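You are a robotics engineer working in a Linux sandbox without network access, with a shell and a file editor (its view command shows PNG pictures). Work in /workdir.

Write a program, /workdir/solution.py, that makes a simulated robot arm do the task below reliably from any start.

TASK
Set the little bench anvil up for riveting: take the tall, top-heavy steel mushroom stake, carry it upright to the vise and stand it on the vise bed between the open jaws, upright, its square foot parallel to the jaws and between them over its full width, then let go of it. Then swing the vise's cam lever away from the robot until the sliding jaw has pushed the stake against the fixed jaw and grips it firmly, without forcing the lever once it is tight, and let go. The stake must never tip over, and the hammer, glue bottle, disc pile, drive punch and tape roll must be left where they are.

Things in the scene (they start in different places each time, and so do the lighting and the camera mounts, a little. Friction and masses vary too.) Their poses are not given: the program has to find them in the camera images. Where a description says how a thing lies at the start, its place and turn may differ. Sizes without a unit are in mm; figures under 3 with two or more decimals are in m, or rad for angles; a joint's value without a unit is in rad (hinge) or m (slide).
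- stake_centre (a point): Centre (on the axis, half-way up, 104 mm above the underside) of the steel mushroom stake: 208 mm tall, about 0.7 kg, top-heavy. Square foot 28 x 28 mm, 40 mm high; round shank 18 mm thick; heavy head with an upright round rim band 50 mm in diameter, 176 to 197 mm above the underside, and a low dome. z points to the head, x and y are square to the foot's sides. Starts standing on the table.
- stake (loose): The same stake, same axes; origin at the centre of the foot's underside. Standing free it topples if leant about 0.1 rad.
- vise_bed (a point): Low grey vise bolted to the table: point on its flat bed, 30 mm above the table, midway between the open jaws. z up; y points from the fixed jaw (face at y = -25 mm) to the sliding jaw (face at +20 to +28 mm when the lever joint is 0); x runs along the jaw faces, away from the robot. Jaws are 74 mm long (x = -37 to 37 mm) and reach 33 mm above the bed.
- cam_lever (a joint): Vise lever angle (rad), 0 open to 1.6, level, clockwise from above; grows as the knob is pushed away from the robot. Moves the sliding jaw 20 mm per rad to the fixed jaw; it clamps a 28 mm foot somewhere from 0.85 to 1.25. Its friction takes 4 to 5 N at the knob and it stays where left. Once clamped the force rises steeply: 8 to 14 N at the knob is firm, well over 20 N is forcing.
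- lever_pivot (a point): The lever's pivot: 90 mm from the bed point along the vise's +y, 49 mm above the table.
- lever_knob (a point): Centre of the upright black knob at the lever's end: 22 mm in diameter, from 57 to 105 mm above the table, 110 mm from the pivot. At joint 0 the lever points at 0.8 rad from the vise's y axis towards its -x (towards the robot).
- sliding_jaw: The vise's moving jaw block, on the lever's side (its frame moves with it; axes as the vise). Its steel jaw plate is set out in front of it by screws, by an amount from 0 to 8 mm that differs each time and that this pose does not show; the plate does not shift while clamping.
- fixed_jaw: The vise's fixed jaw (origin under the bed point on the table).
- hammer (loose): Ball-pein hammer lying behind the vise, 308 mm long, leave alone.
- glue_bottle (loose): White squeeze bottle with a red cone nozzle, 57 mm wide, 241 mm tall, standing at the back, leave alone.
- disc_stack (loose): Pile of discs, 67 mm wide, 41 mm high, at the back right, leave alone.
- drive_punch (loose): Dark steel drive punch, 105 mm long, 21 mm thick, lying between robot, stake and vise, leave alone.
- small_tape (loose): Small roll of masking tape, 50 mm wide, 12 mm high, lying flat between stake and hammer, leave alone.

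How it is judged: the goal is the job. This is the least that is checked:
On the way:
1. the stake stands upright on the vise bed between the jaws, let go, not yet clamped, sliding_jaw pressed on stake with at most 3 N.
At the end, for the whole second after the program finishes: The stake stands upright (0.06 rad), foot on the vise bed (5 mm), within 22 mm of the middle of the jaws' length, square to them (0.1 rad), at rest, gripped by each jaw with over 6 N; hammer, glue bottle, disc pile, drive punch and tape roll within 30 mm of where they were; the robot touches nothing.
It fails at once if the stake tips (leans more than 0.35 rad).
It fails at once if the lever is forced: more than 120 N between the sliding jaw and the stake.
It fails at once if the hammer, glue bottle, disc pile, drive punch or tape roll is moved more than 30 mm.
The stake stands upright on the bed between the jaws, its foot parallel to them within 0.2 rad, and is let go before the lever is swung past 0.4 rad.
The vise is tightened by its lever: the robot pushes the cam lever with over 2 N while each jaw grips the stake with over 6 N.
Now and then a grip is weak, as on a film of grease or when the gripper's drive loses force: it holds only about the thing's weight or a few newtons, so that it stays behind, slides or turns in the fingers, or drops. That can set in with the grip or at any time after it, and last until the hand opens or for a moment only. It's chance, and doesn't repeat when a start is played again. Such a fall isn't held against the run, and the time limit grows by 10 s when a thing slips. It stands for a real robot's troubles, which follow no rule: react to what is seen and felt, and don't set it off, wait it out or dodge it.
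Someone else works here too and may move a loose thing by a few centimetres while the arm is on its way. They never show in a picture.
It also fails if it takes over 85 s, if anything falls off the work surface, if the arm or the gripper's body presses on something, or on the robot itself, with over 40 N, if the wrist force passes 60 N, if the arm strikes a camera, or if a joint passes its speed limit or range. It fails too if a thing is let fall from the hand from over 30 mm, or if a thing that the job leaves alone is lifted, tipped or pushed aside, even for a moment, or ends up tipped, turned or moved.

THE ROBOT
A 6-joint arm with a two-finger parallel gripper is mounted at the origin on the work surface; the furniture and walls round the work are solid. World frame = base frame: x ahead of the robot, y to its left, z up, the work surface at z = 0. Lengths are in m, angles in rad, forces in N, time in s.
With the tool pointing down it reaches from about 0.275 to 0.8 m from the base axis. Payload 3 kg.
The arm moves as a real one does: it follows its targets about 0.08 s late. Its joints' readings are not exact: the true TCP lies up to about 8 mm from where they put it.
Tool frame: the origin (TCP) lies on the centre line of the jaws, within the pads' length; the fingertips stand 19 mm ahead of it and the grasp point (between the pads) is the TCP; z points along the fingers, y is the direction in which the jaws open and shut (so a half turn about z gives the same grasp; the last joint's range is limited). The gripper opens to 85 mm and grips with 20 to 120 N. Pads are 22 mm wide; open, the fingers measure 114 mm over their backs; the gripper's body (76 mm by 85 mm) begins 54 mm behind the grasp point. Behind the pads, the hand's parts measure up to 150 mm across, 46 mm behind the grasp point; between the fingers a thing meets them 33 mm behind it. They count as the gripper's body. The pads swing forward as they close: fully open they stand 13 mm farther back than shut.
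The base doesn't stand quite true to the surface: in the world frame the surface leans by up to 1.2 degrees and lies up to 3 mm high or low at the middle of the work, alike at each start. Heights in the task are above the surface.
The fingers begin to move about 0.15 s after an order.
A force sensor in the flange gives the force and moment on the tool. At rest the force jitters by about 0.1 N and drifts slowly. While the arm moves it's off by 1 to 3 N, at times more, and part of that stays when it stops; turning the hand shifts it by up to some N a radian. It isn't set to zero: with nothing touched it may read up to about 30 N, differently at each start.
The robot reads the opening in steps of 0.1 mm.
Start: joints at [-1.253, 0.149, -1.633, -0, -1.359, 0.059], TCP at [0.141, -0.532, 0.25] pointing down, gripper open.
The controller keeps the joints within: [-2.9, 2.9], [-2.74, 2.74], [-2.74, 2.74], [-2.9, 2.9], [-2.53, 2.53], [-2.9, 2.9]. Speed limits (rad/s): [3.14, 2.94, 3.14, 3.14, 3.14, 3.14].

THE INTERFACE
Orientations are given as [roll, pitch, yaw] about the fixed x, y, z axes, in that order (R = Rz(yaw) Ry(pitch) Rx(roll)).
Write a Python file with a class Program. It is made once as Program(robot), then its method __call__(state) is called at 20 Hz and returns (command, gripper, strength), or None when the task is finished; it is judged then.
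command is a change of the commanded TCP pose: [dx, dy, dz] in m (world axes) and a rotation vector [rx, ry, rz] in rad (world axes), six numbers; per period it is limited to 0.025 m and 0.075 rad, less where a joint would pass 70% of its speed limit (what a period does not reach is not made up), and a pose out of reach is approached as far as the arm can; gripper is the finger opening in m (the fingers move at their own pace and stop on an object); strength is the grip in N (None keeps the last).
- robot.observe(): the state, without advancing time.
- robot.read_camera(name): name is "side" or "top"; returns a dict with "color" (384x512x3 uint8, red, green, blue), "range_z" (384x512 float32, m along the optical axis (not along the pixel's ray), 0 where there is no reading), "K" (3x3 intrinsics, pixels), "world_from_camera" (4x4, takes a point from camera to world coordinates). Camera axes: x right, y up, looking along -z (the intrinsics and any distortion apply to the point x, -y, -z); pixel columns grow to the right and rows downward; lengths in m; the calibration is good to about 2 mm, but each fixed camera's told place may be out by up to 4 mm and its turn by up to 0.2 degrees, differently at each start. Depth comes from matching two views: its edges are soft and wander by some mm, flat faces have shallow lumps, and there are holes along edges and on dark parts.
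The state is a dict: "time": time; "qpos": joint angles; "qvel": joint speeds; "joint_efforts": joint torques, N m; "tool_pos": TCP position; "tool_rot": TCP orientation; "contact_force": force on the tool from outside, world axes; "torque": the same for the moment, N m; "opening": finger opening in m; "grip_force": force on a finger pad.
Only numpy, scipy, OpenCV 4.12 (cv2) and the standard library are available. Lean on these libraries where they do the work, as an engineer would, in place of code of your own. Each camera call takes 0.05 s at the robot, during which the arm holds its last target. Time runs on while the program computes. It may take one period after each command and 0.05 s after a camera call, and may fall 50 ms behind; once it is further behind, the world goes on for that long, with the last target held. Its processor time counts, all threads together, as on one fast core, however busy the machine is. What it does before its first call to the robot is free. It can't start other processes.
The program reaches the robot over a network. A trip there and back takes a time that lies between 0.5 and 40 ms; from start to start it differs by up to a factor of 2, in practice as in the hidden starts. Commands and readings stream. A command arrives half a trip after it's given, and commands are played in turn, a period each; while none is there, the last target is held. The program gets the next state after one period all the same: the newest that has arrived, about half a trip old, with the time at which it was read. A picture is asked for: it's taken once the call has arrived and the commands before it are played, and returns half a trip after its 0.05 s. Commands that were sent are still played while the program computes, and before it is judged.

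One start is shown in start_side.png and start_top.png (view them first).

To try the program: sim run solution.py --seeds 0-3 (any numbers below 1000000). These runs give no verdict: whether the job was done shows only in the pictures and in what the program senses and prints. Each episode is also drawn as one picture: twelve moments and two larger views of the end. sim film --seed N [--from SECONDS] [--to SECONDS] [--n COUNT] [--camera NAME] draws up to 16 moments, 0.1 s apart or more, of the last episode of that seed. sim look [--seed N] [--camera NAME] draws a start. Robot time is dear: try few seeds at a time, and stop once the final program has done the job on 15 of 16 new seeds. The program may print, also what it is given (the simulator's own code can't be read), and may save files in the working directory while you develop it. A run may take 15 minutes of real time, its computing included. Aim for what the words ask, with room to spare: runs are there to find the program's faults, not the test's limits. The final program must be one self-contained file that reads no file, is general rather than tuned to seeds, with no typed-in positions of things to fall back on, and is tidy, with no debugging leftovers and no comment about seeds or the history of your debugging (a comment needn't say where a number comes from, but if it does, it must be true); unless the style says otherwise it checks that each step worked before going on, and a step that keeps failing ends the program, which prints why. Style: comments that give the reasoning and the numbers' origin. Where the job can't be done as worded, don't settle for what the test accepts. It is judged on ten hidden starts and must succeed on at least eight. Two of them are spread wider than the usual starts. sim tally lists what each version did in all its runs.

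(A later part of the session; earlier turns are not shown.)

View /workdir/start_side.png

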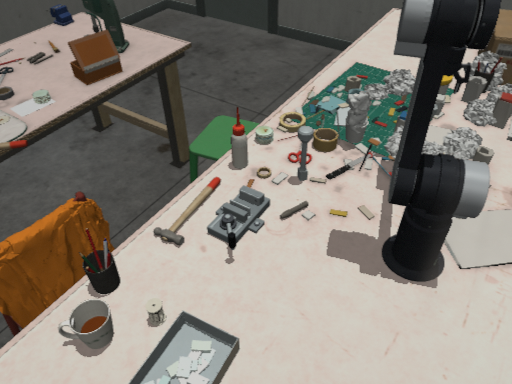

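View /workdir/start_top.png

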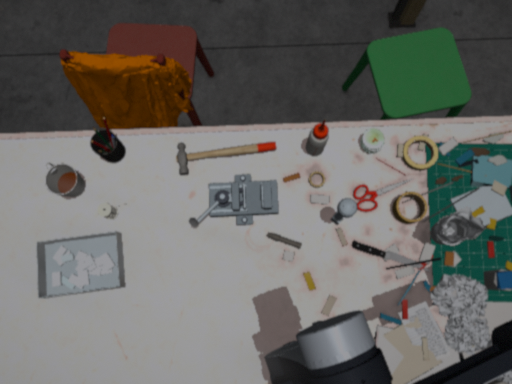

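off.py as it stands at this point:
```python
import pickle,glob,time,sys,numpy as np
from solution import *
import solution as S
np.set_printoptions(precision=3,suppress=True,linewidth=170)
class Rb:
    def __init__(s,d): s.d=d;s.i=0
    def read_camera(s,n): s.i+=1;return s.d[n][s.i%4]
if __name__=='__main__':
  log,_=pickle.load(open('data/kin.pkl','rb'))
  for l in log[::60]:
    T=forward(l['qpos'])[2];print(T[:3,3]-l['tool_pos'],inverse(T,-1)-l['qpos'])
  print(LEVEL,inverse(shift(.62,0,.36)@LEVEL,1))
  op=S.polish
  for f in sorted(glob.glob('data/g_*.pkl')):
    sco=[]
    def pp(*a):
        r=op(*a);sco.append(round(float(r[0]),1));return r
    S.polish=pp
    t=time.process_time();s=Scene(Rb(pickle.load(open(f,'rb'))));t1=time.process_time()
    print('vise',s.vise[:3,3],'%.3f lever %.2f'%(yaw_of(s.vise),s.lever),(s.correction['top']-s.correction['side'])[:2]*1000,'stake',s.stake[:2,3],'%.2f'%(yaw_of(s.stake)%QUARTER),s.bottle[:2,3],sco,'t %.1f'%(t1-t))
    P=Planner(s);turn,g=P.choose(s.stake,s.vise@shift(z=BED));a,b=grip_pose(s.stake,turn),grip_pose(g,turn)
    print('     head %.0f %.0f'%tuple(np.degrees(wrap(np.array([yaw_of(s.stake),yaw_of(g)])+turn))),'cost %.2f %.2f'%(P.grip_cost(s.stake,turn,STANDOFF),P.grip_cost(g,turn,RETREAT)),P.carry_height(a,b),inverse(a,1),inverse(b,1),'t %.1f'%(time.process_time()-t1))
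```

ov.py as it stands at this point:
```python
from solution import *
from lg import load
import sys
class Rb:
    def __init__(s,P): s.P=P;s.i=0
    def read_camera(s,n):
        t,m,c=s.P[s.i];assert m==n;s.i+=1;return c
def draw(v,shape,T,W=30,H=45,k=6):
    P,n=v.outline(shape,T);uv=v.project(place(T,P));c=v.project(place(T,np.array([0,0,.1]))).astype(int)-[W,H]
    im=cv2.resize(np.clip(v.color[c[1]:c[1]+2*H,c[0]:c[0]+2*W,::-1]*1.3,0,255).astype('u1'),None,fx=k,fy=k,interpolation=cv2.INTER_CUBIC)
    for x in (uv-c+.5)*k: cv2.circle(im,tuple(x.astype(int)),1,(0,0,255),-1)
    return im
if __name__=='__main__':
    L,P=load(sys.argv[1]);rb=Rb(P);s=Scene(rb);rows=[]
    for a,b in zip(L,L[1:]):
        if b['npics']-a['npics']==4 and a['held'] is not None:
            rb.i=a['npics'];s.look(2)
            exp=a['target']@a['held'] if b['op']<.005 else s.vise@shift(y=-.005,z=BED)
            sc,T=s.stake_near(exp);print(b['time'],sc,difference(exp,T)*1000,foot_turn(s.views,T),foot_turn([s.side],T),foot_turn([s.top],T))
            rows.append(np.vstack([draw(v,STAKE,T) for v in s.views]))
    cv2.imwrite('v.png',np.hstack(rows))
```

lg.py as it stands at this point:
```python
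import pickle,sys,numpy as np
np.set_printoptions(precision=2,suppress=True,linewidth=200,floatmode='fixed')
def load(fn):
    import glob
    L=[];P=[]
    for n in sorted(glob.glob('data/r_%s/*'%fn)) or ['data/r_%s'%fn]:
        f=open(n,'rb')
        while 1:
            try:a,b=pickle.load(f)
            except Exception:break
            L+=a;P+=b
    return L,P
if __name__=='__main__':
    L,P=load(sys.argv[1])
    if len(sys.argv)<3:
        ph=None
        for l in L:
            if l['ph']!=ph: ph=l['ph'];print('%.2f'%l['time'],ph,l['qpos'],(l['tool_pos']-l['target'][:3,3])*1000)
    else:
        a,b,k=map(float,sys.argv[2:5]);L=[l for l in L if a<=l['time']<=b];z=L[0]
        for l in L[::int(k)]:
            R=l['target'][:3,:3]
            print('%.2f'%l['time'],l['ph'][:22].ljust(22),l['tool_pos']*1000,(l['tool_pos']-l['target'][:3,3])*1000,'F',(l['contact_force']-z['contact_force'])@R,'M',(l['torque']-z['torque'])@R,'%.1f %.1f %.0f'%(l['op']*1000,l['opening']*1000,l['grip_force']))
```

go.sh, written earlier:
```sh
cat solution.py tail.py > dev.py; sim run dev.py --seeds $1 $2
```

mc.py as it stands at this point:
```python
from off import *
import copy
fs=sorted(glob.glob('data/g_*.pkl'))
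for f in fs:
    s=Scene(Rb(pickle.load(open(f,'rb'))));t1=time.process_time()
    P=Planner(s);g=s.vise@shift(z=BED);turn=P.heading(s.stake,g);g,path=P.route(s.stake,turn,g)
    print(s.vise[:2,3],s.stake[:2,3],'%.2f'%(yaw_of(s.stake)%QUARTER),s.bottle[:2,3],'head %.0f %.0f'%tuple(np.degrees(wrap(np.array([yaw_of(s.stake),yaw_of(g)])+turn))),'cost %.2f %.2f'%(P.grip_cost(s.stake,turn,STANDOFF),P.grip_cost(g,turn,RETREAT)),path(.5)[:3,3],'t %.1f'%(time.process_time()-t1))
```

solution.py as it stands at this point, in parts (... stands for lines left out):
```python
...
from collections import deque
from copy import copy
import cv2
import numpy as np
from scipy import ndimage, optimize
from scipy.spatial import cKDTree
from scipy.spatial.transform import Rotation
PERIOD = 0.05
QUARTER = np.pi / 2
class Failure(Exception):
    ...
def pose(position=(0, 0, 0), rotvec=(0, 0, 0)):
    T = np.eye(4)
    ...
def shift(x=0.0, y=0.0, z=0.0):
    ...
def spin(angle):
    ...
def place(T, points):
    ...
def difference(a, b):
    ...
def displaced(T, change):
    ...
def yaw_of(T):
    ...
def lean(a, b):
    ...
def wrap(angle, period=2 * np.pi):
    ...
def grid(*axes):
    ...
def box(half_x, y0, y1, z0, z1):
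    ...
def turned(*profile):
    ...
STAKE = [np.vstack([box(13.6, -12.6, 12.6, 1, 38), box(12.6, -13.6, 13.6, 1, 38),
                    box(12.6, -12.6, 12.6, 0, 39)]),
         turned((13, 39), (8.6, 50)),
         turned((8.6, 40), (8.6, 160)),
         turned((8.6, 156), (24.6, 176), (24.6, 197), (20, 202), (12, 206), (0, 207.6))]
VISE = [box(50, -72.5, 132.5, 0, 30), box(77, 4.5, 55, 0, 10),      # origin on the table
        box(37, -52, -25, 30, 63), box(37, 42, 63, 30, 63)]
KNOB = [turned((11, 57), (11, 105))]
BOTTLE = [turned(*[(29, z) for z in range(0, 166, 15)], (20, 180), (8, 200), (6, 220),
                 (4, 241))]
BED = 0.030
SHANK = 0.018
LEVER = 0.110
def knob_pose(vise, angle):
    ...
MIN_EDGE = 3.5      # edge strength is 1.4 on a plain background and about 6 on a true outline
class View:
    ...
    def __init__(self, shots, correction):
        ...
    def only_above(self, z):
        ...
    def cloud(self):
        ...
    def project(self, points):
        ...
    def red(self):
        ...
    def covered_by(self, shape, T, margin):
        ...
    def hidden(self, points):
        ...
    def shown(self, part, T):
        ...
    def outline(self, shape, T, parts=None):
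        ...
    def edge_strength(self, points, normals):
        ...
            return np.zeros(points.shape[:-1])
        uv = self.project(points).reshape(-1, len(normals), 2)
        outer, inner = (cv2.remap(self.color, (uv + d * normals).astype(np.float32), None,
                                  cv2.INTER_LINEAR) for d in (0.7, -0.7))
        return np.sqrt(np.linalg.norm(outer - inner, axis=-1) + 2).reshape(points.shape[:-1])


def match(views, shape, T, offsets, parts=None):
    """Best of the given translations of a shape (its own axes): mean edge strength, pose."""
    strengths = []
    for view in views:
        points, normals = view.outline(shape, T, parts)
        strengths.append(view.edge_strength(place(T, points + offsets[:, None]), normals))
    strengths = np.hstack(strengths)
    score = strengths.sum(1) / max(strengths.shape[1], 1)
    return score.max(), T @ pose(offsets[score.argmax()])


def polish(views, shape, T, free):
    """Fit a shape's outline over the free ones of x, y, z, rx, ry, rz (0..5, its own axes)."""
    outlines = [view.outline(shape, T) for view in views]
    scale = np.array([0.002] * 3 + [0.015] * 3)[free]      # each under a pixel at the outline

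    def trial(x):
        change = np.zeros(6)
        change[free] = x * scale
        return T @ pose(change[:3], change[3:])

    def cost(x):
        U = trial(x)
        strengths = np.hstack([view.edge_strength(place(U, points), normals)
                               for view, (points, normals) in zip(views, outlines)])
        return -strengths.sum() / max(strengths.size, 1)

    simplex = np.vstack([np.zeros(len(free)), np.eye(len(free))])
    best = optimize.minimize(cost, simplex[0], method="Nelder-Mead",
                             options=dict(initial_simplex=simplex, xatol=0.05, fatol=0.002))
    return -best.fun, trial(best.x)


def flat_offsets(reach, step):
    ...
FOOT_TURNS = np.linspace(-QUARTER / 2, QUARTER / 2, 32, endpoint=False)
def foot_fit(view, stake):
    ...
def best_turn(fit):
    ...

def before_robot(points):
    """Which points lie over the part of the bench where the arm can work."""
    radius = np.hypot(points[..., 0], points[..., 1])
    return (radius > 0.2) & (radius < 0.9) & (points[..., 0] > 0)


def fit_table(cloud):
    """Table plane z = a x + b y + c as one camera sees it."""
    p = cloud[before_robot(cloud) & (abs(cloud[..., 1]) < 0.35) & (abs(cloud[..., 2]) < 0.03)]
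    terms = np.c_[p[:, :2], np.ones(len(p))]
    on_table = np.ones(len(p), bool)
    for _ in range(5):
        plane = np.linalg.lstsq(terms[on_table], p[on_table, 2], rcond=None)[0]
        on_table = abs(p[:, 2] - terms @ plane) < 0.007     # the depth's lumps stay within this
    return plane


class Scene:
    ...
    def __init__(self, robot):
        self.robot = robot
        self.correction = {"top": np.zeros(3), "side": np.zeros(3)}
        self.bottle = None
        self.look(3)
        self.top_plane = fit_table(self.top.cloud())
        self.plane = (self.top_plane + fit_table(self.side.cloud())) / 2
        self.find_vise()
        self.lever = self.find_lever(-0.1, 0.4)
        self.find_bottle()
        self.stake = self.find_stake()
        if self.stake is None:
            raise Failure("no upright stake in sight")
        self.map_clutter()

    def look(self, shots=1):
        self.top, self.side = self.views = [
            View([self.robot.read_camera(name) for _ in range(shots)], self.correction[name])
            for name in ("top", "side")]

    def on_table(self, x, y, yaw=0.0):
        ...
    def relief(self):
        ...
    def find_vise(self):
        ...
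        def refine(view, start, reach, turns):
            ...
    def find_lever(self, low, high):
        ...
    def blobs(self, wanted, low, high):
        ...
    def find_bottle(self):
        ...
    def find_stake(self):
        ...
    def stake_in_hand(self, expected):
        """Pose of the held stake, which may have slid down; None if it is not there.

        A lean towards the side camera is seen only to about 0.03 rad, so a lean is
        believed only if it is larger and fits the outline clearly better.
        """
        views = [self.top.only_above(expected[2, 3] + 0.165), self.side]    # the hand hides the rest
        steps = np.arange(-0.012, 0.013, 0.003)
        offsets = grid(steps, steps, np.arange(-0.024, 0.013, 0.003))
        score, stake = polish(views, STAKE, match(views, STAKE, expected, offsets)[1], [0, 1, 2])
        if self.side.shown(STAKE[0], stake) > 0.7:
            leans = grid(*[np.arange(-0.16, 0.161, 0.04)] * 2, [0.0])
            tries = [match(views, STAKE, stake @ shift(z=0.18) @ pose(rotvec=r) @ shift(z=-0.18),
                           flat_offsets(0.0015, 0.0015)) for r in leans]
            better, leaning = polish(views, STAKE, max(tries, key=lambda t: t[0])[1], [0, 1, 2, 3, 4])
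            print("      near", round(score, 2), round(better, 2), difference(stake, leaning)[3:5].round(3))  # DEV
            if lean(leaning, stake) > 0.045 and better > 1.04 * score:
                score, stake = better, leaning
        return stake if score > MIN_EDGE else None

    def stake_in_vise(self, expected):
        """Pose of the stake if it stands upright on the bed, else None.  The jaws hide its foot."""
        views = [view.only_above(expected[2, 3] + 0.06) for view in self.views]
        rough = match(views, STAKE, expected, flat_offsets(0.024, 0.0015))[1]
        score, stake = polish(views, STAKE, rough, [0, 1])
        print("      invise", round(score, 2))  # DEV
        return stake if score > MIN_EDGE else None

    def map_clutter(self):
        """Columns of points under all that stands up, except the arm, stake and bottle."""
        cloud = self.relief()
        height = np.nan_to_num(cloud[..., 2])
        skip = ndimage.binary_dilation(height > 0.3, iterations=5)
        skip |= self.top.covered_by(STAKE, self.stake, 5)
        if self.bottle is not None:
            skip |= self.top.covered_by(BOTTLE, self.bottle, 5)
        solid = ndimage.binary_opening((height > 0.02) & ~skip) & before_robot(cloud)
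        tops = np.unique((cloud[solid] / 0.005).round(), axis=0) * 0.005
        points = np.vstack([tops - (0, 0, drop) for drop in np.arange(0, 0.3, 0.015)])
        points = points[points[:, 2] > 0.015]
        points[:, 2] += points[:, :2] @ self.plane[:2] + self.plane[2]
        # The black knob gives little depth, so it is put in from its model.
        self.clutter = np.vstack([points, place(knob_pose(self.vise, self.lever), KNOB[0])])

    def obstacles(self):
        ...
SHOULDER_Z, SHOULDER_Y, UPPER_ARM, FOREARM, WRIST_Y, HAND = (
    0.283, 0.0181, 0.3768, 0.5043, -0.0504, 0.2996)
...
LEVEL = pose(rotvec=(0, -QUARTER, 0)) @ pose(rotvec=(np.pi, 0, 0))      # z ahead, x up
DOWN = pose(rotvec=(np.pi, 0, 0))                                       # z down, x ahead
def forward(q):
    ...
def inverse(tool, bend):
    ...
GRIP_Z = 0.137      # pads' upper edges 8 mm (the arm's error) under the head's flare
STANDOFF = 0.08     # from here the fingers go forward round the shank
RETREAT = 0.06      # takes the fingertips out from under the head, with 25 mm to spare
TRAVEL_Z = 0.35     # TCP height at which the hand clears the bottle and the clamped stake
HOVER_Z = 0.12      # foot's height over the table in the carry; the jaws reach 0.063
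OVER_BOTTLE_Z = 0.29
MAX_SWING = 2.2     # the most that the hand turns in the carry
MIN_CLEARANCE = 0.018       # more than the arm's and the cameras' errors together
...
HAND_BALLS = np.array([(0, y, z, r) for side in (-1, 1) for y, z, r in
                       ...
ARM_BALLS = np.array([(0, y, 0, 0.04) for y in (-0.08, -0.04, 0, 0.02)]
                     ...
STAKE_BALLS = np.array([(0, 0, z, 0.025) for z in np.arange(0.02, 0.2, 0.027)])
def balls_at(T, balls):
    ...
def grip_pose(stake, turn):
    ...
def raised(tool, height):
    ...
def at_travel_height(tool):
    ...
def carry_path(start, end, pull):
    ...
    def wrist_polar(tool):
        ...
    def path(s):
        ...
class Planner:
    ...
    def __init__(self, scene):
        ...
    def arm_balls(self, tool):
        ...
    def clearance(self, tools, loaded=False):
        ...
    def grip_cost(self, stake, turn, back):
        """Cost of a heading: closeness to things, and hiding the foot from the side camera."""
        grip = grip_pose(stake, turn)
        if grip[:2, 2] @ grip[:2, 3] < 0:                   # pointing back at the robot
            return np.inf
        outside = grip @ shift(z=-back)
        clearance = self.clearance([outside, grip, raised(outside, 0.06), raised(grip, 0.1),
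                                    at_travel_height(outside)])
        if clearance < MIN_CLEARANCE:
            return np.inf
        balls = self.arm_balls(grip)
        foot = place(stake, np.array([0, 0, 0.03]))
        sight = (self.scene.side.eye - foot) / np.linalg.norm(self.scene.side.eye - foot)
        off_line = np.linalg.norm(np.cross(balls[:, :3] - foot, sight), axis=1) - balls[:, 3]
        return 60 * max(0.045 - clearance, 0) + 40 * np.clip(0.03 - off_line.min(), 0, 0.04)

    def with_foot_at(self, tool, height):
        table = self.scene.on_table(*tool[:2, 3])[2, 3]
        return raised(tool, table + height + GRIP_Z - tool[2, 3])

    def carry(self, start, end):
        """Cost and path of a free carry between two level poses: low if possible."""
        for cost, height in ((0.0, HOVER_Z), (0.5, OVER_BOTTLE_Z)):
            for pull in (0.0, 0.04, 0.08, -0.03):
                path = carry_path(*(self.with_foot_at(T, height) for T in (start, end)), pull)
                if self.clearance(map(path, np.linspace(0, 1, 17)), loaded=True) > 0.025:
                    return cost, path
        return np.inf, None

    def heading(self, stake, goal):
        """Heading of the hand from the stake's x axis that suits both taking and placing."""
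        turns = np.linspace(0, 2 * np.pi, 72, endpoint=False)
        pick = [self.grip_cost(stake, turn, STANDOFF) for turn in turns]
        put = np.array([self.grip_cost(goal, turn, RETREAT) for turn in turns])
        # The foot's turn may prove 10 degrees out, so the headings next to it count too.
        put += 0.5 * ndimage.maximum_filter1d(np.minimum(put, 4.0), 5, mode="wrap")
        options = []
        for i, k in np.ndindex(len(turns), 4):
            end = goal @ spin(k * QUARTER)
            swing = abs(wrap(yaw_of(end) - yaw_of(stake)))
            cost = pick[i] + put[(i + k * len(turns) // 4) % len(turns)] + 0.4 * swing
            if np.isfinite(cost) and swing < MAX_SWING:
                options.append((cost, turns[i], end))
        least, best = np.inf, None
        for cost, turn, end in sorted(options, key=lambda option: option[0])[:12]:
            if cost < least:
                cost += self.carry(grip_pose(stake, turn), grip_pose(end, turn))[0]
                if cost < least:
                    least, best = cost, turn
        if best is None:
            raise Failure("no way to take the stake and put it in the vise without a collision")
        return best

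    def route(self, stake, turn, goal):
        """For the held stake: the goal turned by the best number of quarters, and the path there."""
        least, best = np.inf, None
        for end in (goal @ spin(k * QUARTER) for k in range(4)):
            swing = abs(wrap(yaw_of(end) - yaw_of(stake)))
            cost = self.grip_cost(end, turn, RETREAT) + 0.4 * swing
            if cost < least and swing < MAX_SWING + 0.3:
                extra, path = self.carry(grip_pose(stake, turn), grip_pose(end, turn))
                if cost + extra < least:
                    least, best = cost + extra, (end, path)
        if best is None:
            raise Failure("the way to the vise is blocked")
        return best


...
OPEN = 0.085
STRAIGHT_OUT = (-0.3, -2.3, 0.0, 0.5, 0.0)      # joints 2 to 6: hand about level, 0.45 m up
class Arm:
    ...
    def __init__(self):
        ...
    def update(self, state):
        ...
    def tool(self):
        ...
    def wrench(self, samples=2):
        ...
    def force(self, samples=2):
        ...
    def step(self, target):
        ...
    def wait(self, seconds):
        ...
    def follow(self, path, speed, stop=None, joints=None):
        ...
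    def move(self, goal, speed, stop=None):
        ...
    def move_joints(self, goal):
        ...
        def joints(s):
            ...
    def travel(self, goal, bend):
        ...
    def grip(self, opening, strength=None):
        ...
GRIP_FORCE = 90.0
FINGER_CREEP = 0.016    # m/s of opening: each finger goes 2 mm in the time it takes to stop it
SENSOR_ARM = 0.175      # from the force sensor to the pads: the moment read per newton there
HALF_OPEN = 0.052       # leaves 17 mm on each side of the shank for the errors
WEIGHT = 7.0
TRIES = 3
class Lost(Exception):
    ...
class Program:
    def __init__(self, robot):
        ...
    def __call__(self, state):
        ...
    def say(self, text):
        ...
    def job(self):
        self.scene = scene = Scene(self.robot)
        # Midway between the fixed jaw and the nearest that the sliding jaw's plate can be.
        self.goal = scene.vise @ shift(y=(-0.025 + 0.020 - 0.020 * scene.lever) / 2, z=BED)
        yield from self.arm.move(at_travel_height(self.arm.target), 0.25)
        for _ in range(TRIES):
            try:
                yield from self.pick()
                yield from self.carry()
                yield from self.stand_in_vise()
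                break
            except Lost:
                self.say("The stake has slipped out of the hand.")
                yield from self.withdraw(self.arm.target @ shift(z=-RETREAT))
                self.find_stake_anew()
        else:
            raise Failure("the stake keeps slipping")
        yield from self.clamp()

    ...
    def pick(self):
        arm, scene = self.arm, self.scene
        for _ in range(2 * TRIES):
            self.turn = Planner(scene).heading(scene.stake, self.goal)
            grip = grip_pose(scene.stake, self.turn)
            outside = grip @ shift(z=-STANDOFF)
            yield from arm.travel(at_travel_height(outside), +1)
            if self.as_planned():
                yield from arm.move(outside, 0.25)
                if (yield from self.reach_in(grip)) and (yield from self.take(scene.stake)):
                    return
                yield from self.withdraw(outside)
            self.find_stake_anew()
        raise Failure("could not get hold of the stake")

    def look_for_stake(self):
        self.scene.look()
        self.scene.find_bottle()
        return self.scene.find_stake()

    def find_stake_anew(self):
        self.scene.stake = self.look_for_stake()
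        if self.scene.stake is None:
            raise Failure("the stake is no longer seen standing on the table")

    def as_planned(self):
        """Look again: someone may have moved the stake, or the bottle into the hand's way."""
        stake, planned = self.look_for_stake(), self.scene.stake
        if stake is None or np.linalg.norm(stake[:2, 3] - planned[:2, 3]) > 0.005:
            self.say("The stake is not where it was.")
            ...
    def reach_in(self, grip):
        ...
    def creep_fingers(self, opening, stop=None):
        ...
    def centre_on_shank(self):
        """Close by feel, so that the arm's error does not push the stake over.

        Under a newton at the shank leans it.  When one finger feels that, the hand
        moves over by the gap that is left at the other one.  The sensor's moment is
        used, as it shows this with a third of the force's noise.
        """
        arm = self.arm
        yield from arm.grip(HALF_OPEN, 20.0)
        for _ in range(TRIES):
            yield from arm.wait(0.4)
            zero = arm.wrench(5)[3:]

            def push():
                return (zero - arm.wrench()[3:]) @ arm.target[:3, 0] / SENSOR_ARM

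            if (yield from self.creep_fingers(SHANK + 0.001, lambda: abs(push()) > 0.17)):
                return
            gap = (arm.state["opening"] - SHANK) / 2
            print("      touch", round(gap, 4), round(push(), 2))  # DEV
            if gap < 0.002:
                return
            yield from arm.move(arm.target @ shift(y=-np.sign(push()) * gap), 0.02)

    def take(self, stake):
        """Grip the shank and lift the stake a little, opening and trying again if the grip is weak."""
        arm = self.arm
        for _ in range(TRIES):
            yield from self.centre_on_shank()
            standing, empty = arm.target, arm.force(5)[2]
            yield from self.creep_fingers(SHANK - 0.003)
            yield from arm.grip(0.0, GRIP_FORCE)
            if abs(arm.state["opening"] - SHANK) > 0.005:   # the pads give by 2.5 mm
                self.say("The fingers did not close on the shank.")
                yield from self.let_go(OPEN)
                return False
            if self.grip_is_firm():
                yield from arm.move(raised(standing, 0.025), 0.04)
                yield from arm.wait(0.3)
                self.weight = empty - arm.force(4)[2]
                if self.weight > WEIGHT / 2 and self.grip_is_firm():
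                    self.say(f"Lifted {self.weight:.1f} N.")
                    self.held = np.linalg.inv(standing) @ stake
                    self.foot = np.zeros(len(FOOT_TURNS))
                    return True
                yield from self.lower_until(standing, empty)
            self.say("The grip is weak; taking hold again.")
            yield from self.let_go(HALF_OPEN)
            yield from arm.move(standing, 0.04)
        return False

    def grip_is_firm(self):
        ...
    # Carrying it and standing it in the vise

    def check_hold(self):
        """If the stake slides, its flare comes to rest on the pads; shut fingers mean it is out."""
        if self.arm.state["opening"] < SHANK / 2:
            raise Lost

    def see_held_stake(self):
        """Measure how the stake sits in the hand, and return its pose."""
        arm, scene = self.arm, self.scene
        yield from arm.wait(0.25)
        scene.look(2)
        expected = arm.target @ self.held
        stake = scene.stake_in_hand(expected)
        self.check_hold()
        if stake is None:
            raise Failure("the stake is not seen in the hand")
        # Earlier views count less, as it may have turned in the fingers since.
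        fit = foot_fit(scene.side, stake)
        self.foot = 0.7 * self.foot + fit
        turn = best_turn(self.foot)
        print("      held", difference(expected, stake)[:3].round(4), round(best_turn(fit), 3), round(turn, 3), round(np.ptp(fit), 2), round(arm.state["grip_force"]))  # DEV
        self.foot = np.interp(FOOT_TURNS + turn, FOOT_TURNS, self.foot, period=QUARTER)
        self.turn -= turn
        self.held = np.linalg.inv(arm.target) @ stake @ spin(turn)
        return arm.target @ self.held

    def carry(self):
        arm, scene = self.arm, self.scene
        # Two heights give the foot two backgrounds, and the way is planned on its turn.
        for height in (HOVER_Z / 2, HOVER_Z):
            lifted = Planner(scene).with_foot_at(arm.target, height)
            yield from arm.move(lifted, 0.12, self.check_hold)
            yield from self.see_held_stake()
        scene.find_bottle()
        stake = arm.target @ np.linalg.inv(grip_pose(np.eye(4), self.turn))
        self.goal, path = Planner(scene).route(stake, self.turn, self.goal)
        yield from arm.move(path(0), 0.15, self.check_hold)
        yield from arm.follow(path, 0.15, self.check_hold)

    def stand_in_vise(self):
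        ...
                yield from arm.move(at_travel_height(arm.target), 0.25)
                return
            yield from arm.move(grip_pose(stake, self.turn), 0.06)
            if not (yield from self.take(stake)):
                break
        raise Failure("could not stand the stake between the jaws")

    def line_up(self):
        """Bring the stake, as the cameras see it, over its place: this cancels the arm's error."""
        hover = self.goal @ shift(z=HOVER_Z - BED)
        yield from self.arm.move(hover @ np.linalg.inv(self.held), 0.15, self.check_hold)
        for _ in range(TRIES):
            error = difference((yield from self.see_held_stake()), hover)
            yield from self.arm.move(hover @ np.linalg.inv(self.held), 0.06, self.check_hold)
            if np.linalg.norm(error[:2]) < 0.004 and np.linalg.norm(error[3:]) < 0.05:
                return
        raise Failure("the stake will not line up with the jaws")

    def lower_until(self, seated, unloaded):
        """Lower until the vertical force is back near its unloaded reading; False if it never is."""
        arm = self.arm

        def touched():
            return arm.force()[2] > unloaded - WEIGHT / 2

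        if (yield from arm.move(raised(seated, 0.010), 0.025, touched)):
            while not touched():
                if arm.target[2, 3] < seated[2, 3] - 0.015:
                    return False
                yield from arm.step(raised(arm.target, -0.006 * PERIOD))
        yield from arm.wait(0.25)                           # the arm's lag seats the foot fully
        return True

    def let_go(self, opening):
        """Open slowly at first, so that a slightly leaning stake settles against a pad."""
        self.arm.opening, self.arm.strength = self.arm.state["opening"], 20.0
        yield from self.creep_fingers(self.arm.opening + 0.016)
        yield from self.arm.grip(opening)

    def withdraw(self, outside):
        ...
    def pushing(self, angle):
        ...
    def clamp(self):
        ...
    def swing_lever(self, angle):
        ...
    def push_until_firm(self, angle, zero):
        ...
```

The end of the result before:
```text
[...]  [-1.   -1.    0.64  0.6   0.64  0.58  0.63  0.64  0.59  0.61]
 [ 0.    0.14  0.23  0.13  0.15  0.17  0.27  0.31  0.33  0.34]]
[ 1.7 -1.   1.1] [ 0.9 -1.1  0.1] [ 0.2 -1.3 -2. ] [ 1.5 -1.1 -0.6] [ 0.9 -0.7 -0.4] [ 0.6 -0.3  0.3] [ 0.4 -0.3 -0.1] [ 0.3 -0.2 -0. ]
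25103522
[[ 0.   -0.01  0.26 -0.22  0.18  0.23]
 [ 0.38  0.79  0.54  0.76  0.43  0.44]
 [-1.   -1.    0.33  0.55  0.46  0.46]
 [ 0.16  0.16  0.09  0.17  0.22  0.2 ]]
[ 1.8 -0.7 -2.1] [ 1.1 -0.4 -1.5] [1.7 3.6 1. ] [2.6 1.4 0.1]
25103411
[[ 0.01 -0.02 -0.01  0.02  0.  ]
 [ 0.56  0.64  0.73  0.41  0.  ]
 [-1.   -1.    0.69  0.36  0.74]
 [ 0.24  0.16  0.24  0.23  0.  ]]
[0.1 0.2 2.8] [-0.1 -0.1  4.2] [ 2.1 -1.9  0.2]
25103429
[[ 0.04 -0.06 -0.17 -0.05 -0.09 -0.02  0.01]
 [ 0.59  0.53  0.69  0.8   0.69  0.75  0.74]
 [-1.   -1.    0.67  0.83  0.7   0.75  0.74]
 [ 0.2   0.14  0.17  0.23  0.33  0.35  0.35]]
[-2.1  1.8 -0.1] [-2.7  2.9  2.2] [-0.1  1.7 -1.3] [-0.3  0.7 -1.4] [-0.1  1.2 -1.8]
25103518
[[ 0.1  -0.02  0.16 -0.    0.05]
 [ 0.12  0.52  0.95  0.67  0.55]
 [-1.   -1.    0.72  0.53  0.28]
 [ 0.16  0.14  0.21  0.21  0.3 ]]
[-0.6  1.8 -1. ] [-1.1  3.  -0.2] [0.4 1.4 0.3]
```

```bash
cd /workdir; python3 - <<'E'
s=open('solution.py').read()
def rep(a,b,new):
    global s
    i=s.index(a);j=s.index(b,i);s=s[:i]+new+s[j:]
def sub(a,b):
    global s
    assert a in s,a
    s=s.replace(a,b)
rep("def match(","def polish",'''def scores(views, shape, T, offsets, parts=None):
    """Mean edge strength of a shape's outline for each translation (in its own axes)."""
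    strengths = []
    for view in views:
        points, normals = view.outline(shape, T, parts)
        strengths.append(view.edge_strength(place(T, points + offsets[:, None]), normals))
    strengths = np.hstack(strengths)
    return strengths.sum(1) / max(strengths.shape[1], 1)


def match(views, shape, T, offsets, parts=None):
    """Score and pose of the best of the given translations."""
    score = scores(views, shape, T, offsets, parts)
    return score.max(), T @ pose(offsets[score.argmax()])


''')
rep("        steps = np.arange(-0.012, 0.013, 0.003)","        if self.side.shown",'''        steps = np.arange(-0.0105, 0.011, 0.0015)
        offsets = grid(steps, steps, np.arange(-0.024, 0.011, 0.0015))
        fits = scores(views, STAKE, expected, offsets)
        # The fit is flat for some 4 mm along the side camera's ray, so the good fits are
        # averaged, favouring those within 4 mm (the arm's usual error) of the expected place.
        score = fits.max()
        weights = np.exp((fits - score) / 0.08 - (offsets[:, :2] ** 2).sum(1) / (2 * 0.004 ** 2))
        stake = expected @ pose(np.average(offsets, 0, weights))
''')
sub("if lean(leaning, stake) > 0.045 and better > 1.04 * score:","if lean(leaning, stake) > 0.05 and better > 1.06 * score:")
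sub("        self.map_clutter()\n\n",'''        self.map_clutter()
        # Where the side camera sees bare, lit table: nearly as bright as most of it is.
        self.first_side = self.side
        grey, cloud = self.side.color.mean(-1), self.side.cloud()
        self.bare = grey > 0.8 * np.median(grey[near_table(cloud)])

''')
rep("def fit_table","    terms =",'''def near_table(cloud):
    return before_robot(cloud) & (abs(cloud[..., 1]) < 0.35) & (abs(cloud[..., 2]) < 0.03)


def fit_table(cloud):
    """Table plane z = a x + b y + c as one camera sees it."""
    p = cloud[near_table(cloud)]
''')
sub("    def map_clutter",'''    def backdrop(self, stake):
        """Share of bare table behind the foot, seen from the side, were the stake held there."""
        view = self.first_side
        patch = view.covered_by([turned((26, -8), (26, 45))], stake, 1)
        return self.bare[patch].sum() / max(patch.sum(), 1) * view.shown(STAKE[0], stake)

    def map_clutter''')
rep("        balls = self.arm_balls(grip)\n","    def with_foot_at",'''        return 60 * max(0.045 - clearance, 0) + 40 * np.clip(0.03 - self.sight_gap(grip), 0, 0.04)

    def sight_gap(self, tool):
        """How far the arm stays from the side camera's line of sight to the held stake's foot."""
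        balls = self.arm_balls(tool)
        foot = raised(tool, 0.03 - GRIP_Z)[:3, 3]
        sight = (self.scene.side.eye - foot) / np.linalg.norm(self.scene.side.eye - foot)
        return (np.linalg.norm(np.cross(balls[:, :3] - foot, sight), axis=1) - balls[:, 3]).min()

''')
sub("    def route(",'''    def showing(self, start, goal):
        """Path to a spot where the foot shows against bare table, and three poses to show it in.

        Views 0.3 rad apart cancel each other's errors.  None if there is no such spot.
        """
        a, b = start[:2, 3], goal[:2, 3]
        steps = np.arange(-0.21, 0.211, 0.03)
        spots = []
        for xy in (a + b) / 2 + grid(steps, steps):
            spot = self.scene.on_table(*xy) @ shift(z=HOVER_Z)
            way = np.linalg.norm(xy - a) + np.linalg.norm(xy - b)
            spots.append((6 * (1 - self.scene.backdrop(spot)) + way, spot))
        headings = np.arctan2(start[1, 2], start[0, 2]) + np.arange(-8, 11) * 0.15
        for _, spot in sorted(spots, key=lambda s: s[0])[:30]:
            tools = [grip_pose(spot, heading) for heading in headings]
            free = [self.clearance([T], loaded=True) > 0.025 and self.sight_gap(T) > 0.025
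                    for T in tools]
            runs = [tools[k:k + 5:2][::order] for k in range(len(tools) - 4) for order in (1, -1)
                    if all(free[k:k + 5])]
            for run in sorted(runs, key=lambda r: np.linalg.norm(difference(start, r[0])[3:]))[:2]:
                cost, path = self.carry(start, run[0])
                if cost == 0:
                    return path, run
        return None

    def route(''')
rep("        # Earlier views count less","        turn = best_turn(self.foot)",'''        if expected[2, 3] - stake[2, 3] > 0.006:
            self.say("The stake has slid down in the fingers.")
            self.foot = 0.3 * self.foot                     # it may have turned as well
        fit = foot_fit(scene.side, stake)
        self.foot = self.foot + trust * fit
''')
sub("def see_held_stake(self):\n        \"\"\"Measure how the stake sits in the hand, and return its pose.\"\"\"","def see_held_stake(self, trust):\n        \"\"\"Measure how the stake sits in the hand and return its pose; trust weighs the foot's turn.\"\"\"")
sub("(yield from self.see_held_stake()), hover)","(yield from self.see_held_stake(0.3)), hover)")
rep("        # Two heights give","        stake = arm.target @ np.linalg.inv(grip_pose",'''        scene.look()
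        scene.find_bottle()
        showing = Planner(scene).showing(arm.target, self.goal)
        if showing:
            path, tools = showing
            yield from arm.move(path(0), 0.15, self.check_hold)
            yield from arm.follow(path, 0.18, self.check_hold)
        else:                                               # two backdrops are the next best
            tools = [Planner(scene).with_foot_at(arm.target, z) for z in (HOVER_Z / 2, HOVER_Z)]
        for tool in tools:
            yield from arm.move(tool, 0.18, self.check_hold)
            yield from self.see_held_stake(1.0)
        scene.find_bottle()
''')
sub("yield from arm.follow(path, 0.15, self.check_hold)","yield from arm.follow(path, 0.18, self.check_hold)")
sub("self.foot = np.zeros(len(FOOT_TURNS))\n","self.foot = 0.02 * np.cos(4 * FOOT_TURNS)     # a faint vote for the turn so far\n")
rep("    def line_up(self):","    def lower_until",'''    def line_up(self, goal):
        """Bring the stake, as the cameras see it, over its place: this cancels the arm's error."""
        hover = goal @ shift(z=HOVER_Z - BED)
        yield from self.arm.move(hover @ np.linalg.inv(self.held), 0.15, self.check_hold)
        for _ in range(TRIES):
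            error = difference((yield from self.see_held_stake(0.3)), hover)
            yield from self.arm.move(hover @ np.linalg.inv(self.held), 0.06, self.check_hold)
            if np.linalg.norm(error[:2]) < 0.003 and np.linalg.norm(error[3:]) < 0.04:
                break

''')
sub('''        for _ in range(TRIES):
            yield from self.line_up()
            seated = self.goal @ np.linalg.inv(self.held)
''','''        for aside in (0.0, 0.006, -0.006):                  # across the gap, should it meet a jaw
            goal = pose(aside * scene.vise[:3, 1]) @ self.goal
            yield from self.line_up(goal)
            seated = goal @ np.linalg.inv(self.held)
''')
rep("        if (yield from arm.move(raised(seated, 0.010)","    def let_go",'''        yield from arm.move(raised(seated, 0.010), 0.025, touched)
        while arm.target[2, 3] > seated[2, 3] - 0.015:
            yield from arm.step(raised(arm.target, -0.006 * PERIOD))
            if touched():
                yield from arm.wait(0.25)
                if arm.force()[2] > unloaded - 1.5:         # borne, not just rubbing on a jaw
                    return True
        return False

''')
open('solution.py','w').write(s)
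E
cat > mc.py <<'E'
from off import *
fs=sorted(glob.glob('data/g_*.pkl'))
hd=lambda T: round(np.degrees(np.arctan2(T[1,2],T[0,2])))
for f in fs:
    s=Scene(Rb(pickle.load(open(f,'rb'))));t1=time.process_time()
    P=Planner(s);g=s.vise@shift(z=BED);turn=P.heading(s.stake,g);t2=time.process_time();a=grip_pose(s.stake,turn)
    path,run=P.showing(raised(a,.025),g);t3=time.process_time();st=run[-1]@np.linalg.inv(grip_pose(np.eye(4),turn))
    g,path=P.route(st,turn,g)
    print(s.vise[:2,3],s.stake[:2,3],s.bottle[:2,3],'head',hd(a),[hd(r) for r in run],hd(path(1)),'spot',run[0][:2,3],'%.2f'%s.backdrop(st),path(.5)[:3,3],'t %.1f %.1f'%(t2-t1,t3-t2))
E
OMP_NUM_THREADS=1 python3 mc.py
```

```text
[0.533 0.185] [ 0.584 -0.092] [ 0.675 -0.078] head 31 [40, 57, 74] 58 spot [0.526 0.143] 0.99 [0.531 0.172 0.253] t 0.1 0.3
[0.417 0.156] [ 0.545 -0.124] [ 0.659 -0.112] head 27 [36, 53, 70] 75 spot [0.539 0.142] 1.00 [0.477 0.15  0.253] t 0.1 0.3
[0.552 0.138] [ 0.547 -0.066] [ 0.683 -0.08 ] head 26 [69, 86, 103] 63 spot [0.397 0.163] 1.00 [0.476 0.171 0.255] t 0.1 0.3
[0.538 0.043] [ 0.609 -0.159] [ 0.644 -0.056] head 14 [31, 48, 66] 50 spot [ 0.482 -0.051] 0.95 [0.516 0.003 0.257] t 0.2 0.3
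[0.459 0.181] [ 0.414 -0.087] [ 0.689 -0.085] head 43 [43, 60, 77] -47 spot [ 0.464 -0.006] 1.00 [0.769 0.165 0.25 ] t 0.1 0.3
[0.546 0.183] [ 0.548 -0.139] [0.537 0.012] head 30 [55, 73, 90] -49 spot [0.393 0.028] 0.97 [0.783 0.174 0.427] t 0.2 1.0
[0.477 0.192] [ 0.537 -0.121] [ 0.682 -0.009] head -36 [16, 33, 50] 71 spot [0.564 0.012] 0.89 [0.528 0.11  0.259] t 0.1 0.5
[0.488 0.064] [ 0.565 -0.059] [ 0.681 -0.124] head 27 [27, 45, 62] 81 spot [0.553 0.129] 1.00 [0.523 0.105 0.258] t 0.1 0.4
[0.598 0.009] [ 0.44  -0.115] [ 0.654 -0.122] head 33 [33, 50, 67] -18 spot [ 0.487 -0.017] 1.00 [0.669 0.057 0.256] t 0.1 0.4
Traceback (most recent call last):
  File "/workdir/mc.py", line 7, in <module>
    path,run=P.showing(raised(a,.025),g);t3=time.process_time();st=run[-1]@np.linalg.inv(grip_pose(np.eye(4),turn))
    ^^^^^^^^
TypeError: cannot unpack non-iterable NoneType object
```

```bash
cd /workdir; python3 - <<'E'
s=open('solution.py').read()
def rep(a,b,new):
    global s
    i=s.index(a);j=s.index(b,i);s=s[:i]+new+s[j:]
def sub(a,b):
    global s
    assert a in s,a
    s=s.replace(a,b)
rep('''        """Cost and path of a free carry''',"    def heading",'''        """Cost and path of a free carry between two level poses: low if possible, and short."""
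        def length(path):
            points = [path(s)[:3, 3] for s in np.linspace(0, 1, 7)]
            return np.linalg.norm(np.diff(points, axis=0), axis=1).sum()

        for cost, height in ((0.0, HOVER_Z), (0.5, OVER_BOTTLE_Z)):
            ends = [self.with_foot_at(T, height) for T in (start, end)]
            paths = [carry_path(*ends, pull) for pull in np.arange(-0.03, 0.19, 0.03)]
            for path in sorted(paths, key=length):
                # From the middle outwards, where it is most likely to be blocked.
                checks = sorted(np.linspace(0, 1, 17), key=lambda s: abs(s - 0.5))
                if all(self.clearance([path(s)], loaded=True) > 0.025 for s in checks):
                    return cost + length(path), path
        return np.inf, None

''')
sub('''"""Heading of the hand from the stake's x axis that suits both taking and placing."""''','''"""The hand's heading from the stake's x axis, and the goal turned by quarters to suit."""''')
sub("least, best = cost, turn\n","least, best = cost, (turn, end)\n")
sub("self.turn = Planner(scene).heading(","self.turn, self.goal = Planner(scene).heading(")
sub("def showing(self, start, goal):","def showing(self, start, end):")
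sub("a, b = start[:2, 3], goal[:2, 3]","a, b = start[:2, 3], end[:2, 3]")
rep("        for _, spot in sorted(spots","    def route(",'''
        def swing(run):
            return sum(np.linalg.norm(difference(*pair)[3:])
                       for pair in ((start, run[0]), (run[-1], end)))

        options = []
        for cost, spot in sorted(spots, key=lambda s: s[0])[:40]:
            tools = [grip_pose(spot, heading) for heading in headings]
            free = [self.clearance([T], loaded=True) > 0.025 and self.sight_gap(T) > 0.025
                    for T in tools]
            runs = [tools[k:k + 5:2][::order] for k in range(len(tools) - 4) for order in (1, -1)
                    if all(free[k:k + 5])]
            if runs:
                run = min(runs, key=swing)
                (there, path), (onward, _) = self.carry(start, run[0]), self.carry(run[-1], end)
                if np.isfinite(there + onward):
                    options.append((cost + there + onward + 0.4 * swing(run), path, run))
            if len(options) == 5:
                break
        return min(options, key=lambda option: option[0])[1:] if options else None

''')
sub("showing(arm.target, self.goal)","showing(arm.target, grip_pose(self.goal, self.turn))")
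open('solution.py','w').write(s)
s=open('mc.py').read()
s=s.replace("turn=P.heading(s.stake,g)","turn,g=P.heading(s.stake,g)").replace("raised(a,.025),g)","raised(a,.025),grip_pose(g,turn))").replace("path,run=P","p0,run=P").replace("path(.5)[:3,3]","p0(.5)[:3,3],path(.5)[:3,3]")
open('mc.py','w').write(s)
E
OMP_NUM_THREADS=1 python3 mc.py
```

```text
[0.533 0.185] [ 0.584 -0.092] [ 0.675 -0.078] head 31 [40, 57, 74] 58 spot [0.525 0.144] 0.99 [0.541 0.048 0.255] [0.531 0.173 0.253] t 0.2 0.6
[0.417 0.156] [ 0.545 -0.124] [ 0.659 -0.112] head 27 [36, 53, 70] 75 spot [0.539 0.144] 1.00 [0.536 0.029 0.256] [0.477 0.151 0.253] t 0.2 0.5
[0.552 0.138] [ 0.547 -0.066] [ 0.683 -0.08 ] head 41 [41, 58, 75] 78 spot [ 0.457 -0.015] 0.97 [ 0.5   -0.039  0.26 ] [0.51  0.058 0.258] t 0.2 0.5
[0.538 0.043] [ 0.609 -0.159] [ 0.644 -0.056] head 14 [31, 48, 66] 50 spot [ 0.481 -0.05 ] 0.94 [ 0.547 -0.103  0.259] [0.516 0.004 0.257] t 0.2 0.5
[0.459 0.181] [ 0.414 -0.087] [ 0.689 -0.085] head 43 [77, 60, 43] -47 spot [ 0.464 -0.005] 1.00 [ 0.439 -0.045  0.252] [0.606 0.034 0.25 ] t 0.1 0.5
[0.546 0.183] [ 0.548 -0.139] [0.537 0.012] head 30 [107, 90, 73] -49 spot [0.393 0.179] 1.00 [0.448 0.095 0.426] [0.593 0.143 0.256] t 0.2 0.7
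[0.477 0.192] [ 0.537 -0.121] [ 0.682 -0.009] head -36 [16, 33, 50] 71 spot [0.564 0.014] 0.90 [ 0.556 -0.057  0.263] [0.527 0.111 0.259] t 0.2 0.8
[0.488 0.064] [ 0.565 -0.059] [ 0.681 -0.124] head 32 [41, 58, 75] 86 spot [0.553 0.131] 1.00 [0.567 0.04  0.26 ] [0.521 0.101 0.258] t 0.2 0.5
[0.598 0.009] [ 0.44  -0.115] [ 0.654 -0.122] head 33 [67, 50, 33] -18 spot [ 0.486 -0.046] 0.99 [ 0.465 -0.077  0.257] [ 0.584 -0.019  0.256] t 0.2 0.5
[0.558 0.204] [ 0.589 -0.272] [ 0.638 -0.132] head -30 [22, 39, 56] 85 spot [0.571 0.095] 1.00 [ 0.583 -0.076  0.429] [0.568 0.155 0.254] t 0.2 1.0
[0.458 0.207] [ 0.596 -0.169] [ 0.675 -0.101] head 20 [38, 55, 72] 70 spot [0.525 0.177] 0.98 [0.561 0.031 0.255] [0.491 0.195 0.251] t 0.2 0.5
[0.441 0.072] [ 0.56  -0.167] [ 0.642 -0.107] head 14 [39, 57, 74] 99 spot [0.557 0.08 ] 0.99 [ 0.545 -0.025  0.257] [0.526 0.073 0.255] t 0.2 0.5
```

```bash
cd /workdir; rm -rf data/r_24* ; sh go.sh 4,6,8,9 | grep -v drawn
```

```text
seed 4: ran (58.73 s, 3.42 s of it while the program computed)
  peaks (forces smoothed over 0.04 s; joint_speed as a share of its limit): {'wrist_N': 15.73, 'joint_speed': 0.47}
  printed:
    data/r_25448920/
          touch 0.0037 -0.17
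     15.8 s  Lifted 7.3 N.
          near 7.66 7.71 [0.002 0.001]
          held [0.0027 0.0006 0.0013] 0.021 0.017 0.18 88
          near 7.47 7.59 [ 0.007 -0.003]
          held [-0.0003  0.002   0.0002] 0.018 0.009 0.27 88
          near 7.46 7.49 [0.006 0.001]
          held [ 0.0021 -0.0013 -0.0014] 0.002 0.001 0.2 88
          near 6.45 6.48 [-0.002  0.002]
          held [-0.0012  0.0011 -0.    ] 0.178 0.009 0.24 88
          seat True -0.0009
          invise 6.81
     35.4 s  Standing at -1, -3 mm from the bed's middle.
     56.2 s  Pushed the knob with 12.6 N.
          invise 7.3
          final [-0.0001 -0.0117  0.03  ]
     57.2 s  Done: the stake is clamped, with the lever at 1.04 rad.
seed 6: ran (63.35 s, 3.72 s of it while the program computed)
  peaks (forces smoothed over 0.04 s; joint_speed as a share of its limit): {'wrist_N': 12.77, 'joint_speed': 0.41}
  printed:
    data/r_25448897/
     16.7 s  Lifted 6.0 N.
          near 6.55 6.62 [0.002 0.014]
          held [-0.0007  0.0014 -0.0002] -0.043 -0.039 0.23 87
          near 6.58 6.65 [0.004 0.011]
          held [0.0008 0.0008 0.0006] 0.006 0.005 0.17 87
          near 6.97 7.01 [-0.001  0.006]
          held [-0.0012  0.002   0.0012] -0.026 -0.004 0.2 88
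          near 6.63 6.67 [-0.004  0.014]
          held [ 0.001   0.0012 -0.0013] 0.042 0.003 0.34 88
          seat True 0.0011
          invise 7.21
     37.2 s  Standing at 2, -8 mm from the bed's middle.
     60.9 s  Pushed the knob with 11.5 N.
          invise 7.2
          final [ 0.0015 -0.0129  0.03  ]
     61.9 s  Done: the stake is clamped, with the lever at 1.19 rad.
seed 8: ran (35.1 s, 3.48 s of it while the program computed)
  peaks (forces smoothed over 0.04 s; joint_speed as a share of its limit): {'wrist_N': 7.48, 'joint_speed': 0.47}; upsets: ['stake was moved 16 mm at 6.9 s']
  printed:
    data/r_25451999/
      7.2 s  The stake is not where it was.
     20.5 s  Lifted 6.9 N.
          near 6.94 7.01 [0.004 0.012]
          held [ 0.0005 -0.0017 -0.0003] 0.082 0.063 0.3 88
          near 6.93 7.02 [0.012 0.013]
          held [ 0.001  -0.0005  0.0034] 0.022 0.013 0.22 88
          near 6.96 7.11 [0.016 0.022]
          held [-0.0027 -0.001  -0.0029] -0.05 -0.026 0.19 88
     33.1 s  Stopped: the way to the vise is blocked.
seed 9: ran (65.18 s, 3.76 s of it while the program computed)
  peaks (forces smoothed over 0.04 s; joint_speed as a share of its limit): {'wrist_N': 13.55, 'joint_speed': 0.47}; upsets: ['stake was moved 22 mm at 7.8 s']
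  printed:
    data/r_25450405/
      8.2 s  The stake is not where it was.
     19.8 s  Lifted 8.0 N.
          near 7.43 7.52 [-0.009 -0.013]
          held [-0.0022  0.0014 -0.0004] -0.034 -0.03 0.16 87
          near 7.39 7.57 [-0.004 -0.019]
          held [0.0003 0.0018 0.0016] 0.055 0.015 0.31 87
          near 7.44 7.62 [ 0.005 -0.015]
          held [ 0.003  -0.001   0.0002] -0.015 -0.002 0.27 87
          near 7.39 7.49 [-0.001 -0.011]
          held [ 0.0008 -0.0003  0.0013] -0.039 -0.004 0.28 87
          seat True 0.0023
          invise 7.81
     40.5 s  Standing at 2, -6 mm from the bed's middle.
     62.7 s  Pushed the knob with 12.0 N.
          invise 7.98
          final [ 0.0028 -0.0131  0.03  ]
     63.7 s  Done: the stake is clamped, with the lever at 1.05 rad.
4 run
```

```bash
cd /workdir; cat > d8.py <<'E'
from ov import *
np.set_printoptions(precision=3,suppress=True,linewidth=200)
L,P=load(sys.argv[1]);rb=Rb(P);s=Scene(rb);print(s.bottle[:2,3],s.vise[:2,3],yaw_of(s.vise),s.stake[:2,3])
for a,b in zip(L,L[1:]):
    k=b['npics']-a['npics']
    if k and a['time']>1:
        rb.i=a['npics'];s.look(k//2);s.find_bottle();print(a['time'],s.bottle[:2,3],a['tool_pos'],[len(x) for x in s.blobs(s.top.red(),.135,.24)])
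l=L[-1];T=l['target'];st=T@l['held'];turn=np.arctan2(*np.linalg.inv(l['held'])[1::-1,2]);pl=Planner(s)
for k in range(4):
    g=s.vise@shift(y=-.004,z=BED)@spin(k*QUARTER);G=grip_pose(g,turn)
    print(np.degrees(np.arctan2(G[1,2],G[0,2])),pl.grip_cost(g,turn,RETREAT),[pl.clearance([x]) for x in (G,G@shift(z=-RETREAT),at_travel_height(G@shift(z=-RETREAT)))],pl.carry(T,G)[0],pl.clearance([T],True))
cv2.imwrite('v.png',np.hstack([s.top.color,s.side.color])[...,::-1])
E
python3 d8.py 25451999; python3 lg.py 25450405 | cut -c1-50
```

View /workdir/v.png

```text
[ 0.638 -0.132] [0.558 0.204] 0.1724586442545231 [ 0.589 -0.272]
5.675 [ 0.639 -0.130] [ 0.518 -0.229  0.350] [135]
7.175 [ 0.639 -0.130] [ 0.516 -0.230  0.146] [129]
9.2833 [ 0.637 -0.130] [ 0.521 -0.225  0.347] [110]
11.9083 [ 0.638 -0.131] [ 0.519 -0.274  0.352] [128]
13.425 [ 0.637 -0.129] [ 0.517 -0.274  0.145] [108]
14.3917 [ 0.638 -0.131] [ 0.557 -0.265  0.144] [136]
15.3583 [ 0.639 -0.131] [ 0.596 -0.258  0.144] [135]
20.4583 [ 0.637 -0.130] [ 0.598 -0.257  0.169] [114]
29.6083 [ 0.638 -0.131] [0.575 0.100 0.254] [120]
31.3833 [ 0.637 -0.131] [0.577 0.099 0.259] [123]
33.0333 [ 0.637 -0.132] [0.576 0.099 0.254] [117]
36.954444377465606 inf [np.float64(0.0678444646359024), np.float64(0.09060274773382851), -inf] 0.1128060432817332 0.07728861748555821
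126.96271917169767 inf [np.float64(3.29207681908153e-05), np.float64(-0.02161018831586448), -inf] inf 0.07728861748555821
-143.0455556225344 inf [-inf, -inf, -inf] inf 0.07728861748555821
-53.03728082830232 inf [np.float64(0.017142020893486543), np.float64(0.017142020893486543), inf] 0.23252068476131807 0.07728861748555821
0.00 move/follow/step [-1.25  0.15 -1.63  0.00 -1.
1.60 pick/travel/move_joints [-1.25  0.12 -1.47  0
6.67 pick/move/follow [-0.92 -0.05 -2.37 -1.37  1.
8.19 pick/withdraw/grip [-0.90  0.53 -2.32 -1.28  
8.71 pick/withdraw/move [-0.90  0.54 -2.32 -1.28  
10.31 pick/travel/move_joints [-0.91 -0.05 -2.37 -
11.16 pick/move/follow [-0.99 -0.02 -2.34 -1.45  1
12.68 pick/reach_in/move [-0.99  0.54 -2.29 -1.40 
14.61 pick/take/centre_on_shank [-0.77  0.58 -2.22
17.81 pick/take/creep_fingers [-0.77  0.58 -2.22 -
18.11 pick/take/grip [-0.77  0.58 -2.22 -1.20  1.4
18.46 pick/take/move [-0.77  0.58 -2.22 -1.20  1.4
19.46 pick/take/wait [-0.77  0.51 -2.24 -1.20  1.4
19.76 carry/move/follow [-0.77  0.51 -2.24 -1.20  
21.34 carry/follow/step [-0.78  0.25 -2.29 -1.24  
24.89 carry/move/follow [ 0.02 -0.03 -2.59 -0.61  
25.14 carry/see_held_stake/wait [ 0.02 -0.03 -2.59
25.39 carry/move/follow [ 0.02 -0.03 -2.59 -0.61  
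26.79 carry/see_held_stake/wait [-0.22  0.12 -2.46
27.04 carry/move/follow [-0.23  0.12 -2.45 -1.15  
28.40 carry/see_held_stake/wait [-0.34  0.30 -2.23
28.65 carry/move/follow [-0.34  0.31 -2.22 -1.51  
29.62 carry/follow/step [-0.34  0.31 -2.22 -1.51  
30.62 stand_in_vise/line_up/move [-0.24  0.15 -2.4
30.87 stand_in_vise/line_up/see_held_stake [-0.24 
31.12 stand_in_vise/line_up/move [-0.24  0.14 -2.4
32.07 stand_in_vise/move/follow [-0.25  0.15 -2.44
32.77 stand_in_vise/wait/step [-0.25  0.26 -2.42 -
33.02 stand_in_vise/lower_until/move [-0.25  0.26 
35.87 stand_in_vise/lower_until/step [-0.25  0.40 
37.47 stand_in_vise/lower_until/wait [-0.25  0.43 
37.72 stand_in_vise/let_go/creep_fingers [-0.25  0
38.77 stand_in_vise/let_go/grip [-0.25  0.43 -2.38
39.42 stand_in_vise/move/follow [-0.25  0.43 -2.38
40.37 stand_in_vise/wait/step [-0.44  0.43 -2.39 -
40.52 stand_in_vise/move/follow [-0.44  0.43 -2.39
41.92 clamp/travel/move_joints [-0.44 -0.11 -2.43 
48.52 clamp/swing_lever/move [ 0.84 -0.13 -1.71 -0
49.67 clamp/swing_lever/wait [ 0.85  0.03 -2.00 -0
49.87 clamp/swing_lever/move [ 0.85  0.03 -2.00 -0
51.32 clamp/swing_lever/wait [ 0.85  0.11 -2.04 -0
51.62 clamp/swing_lever/push_until_firm [ 0.85  0.
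61.37 clamp/swing_lever/wait [ 0.82  0.44 -1.65 -0
61.77 clamp/swing_lever/move [ 0.82  0.44 -1.64 -0
62.32 clamp/swing_lever/wait [ 0.83  0.43 -1.66 -0
62.67 clamp/move/follow [ 0.83  0.43 -1.66 -0.02 -
63.47 clamp/wait/step [ 0.83  0.32 -1.59 -0.02 -1.
63.67  [ 0.83  0.32 -1.58 -0.02 -1.25  1.00] [-0.0
[ WARN:0@1.217] global loadsave.cpp:1063 imwrite_ Unsupported depth image for selected encoder is fallbacked to CV_8U.
```

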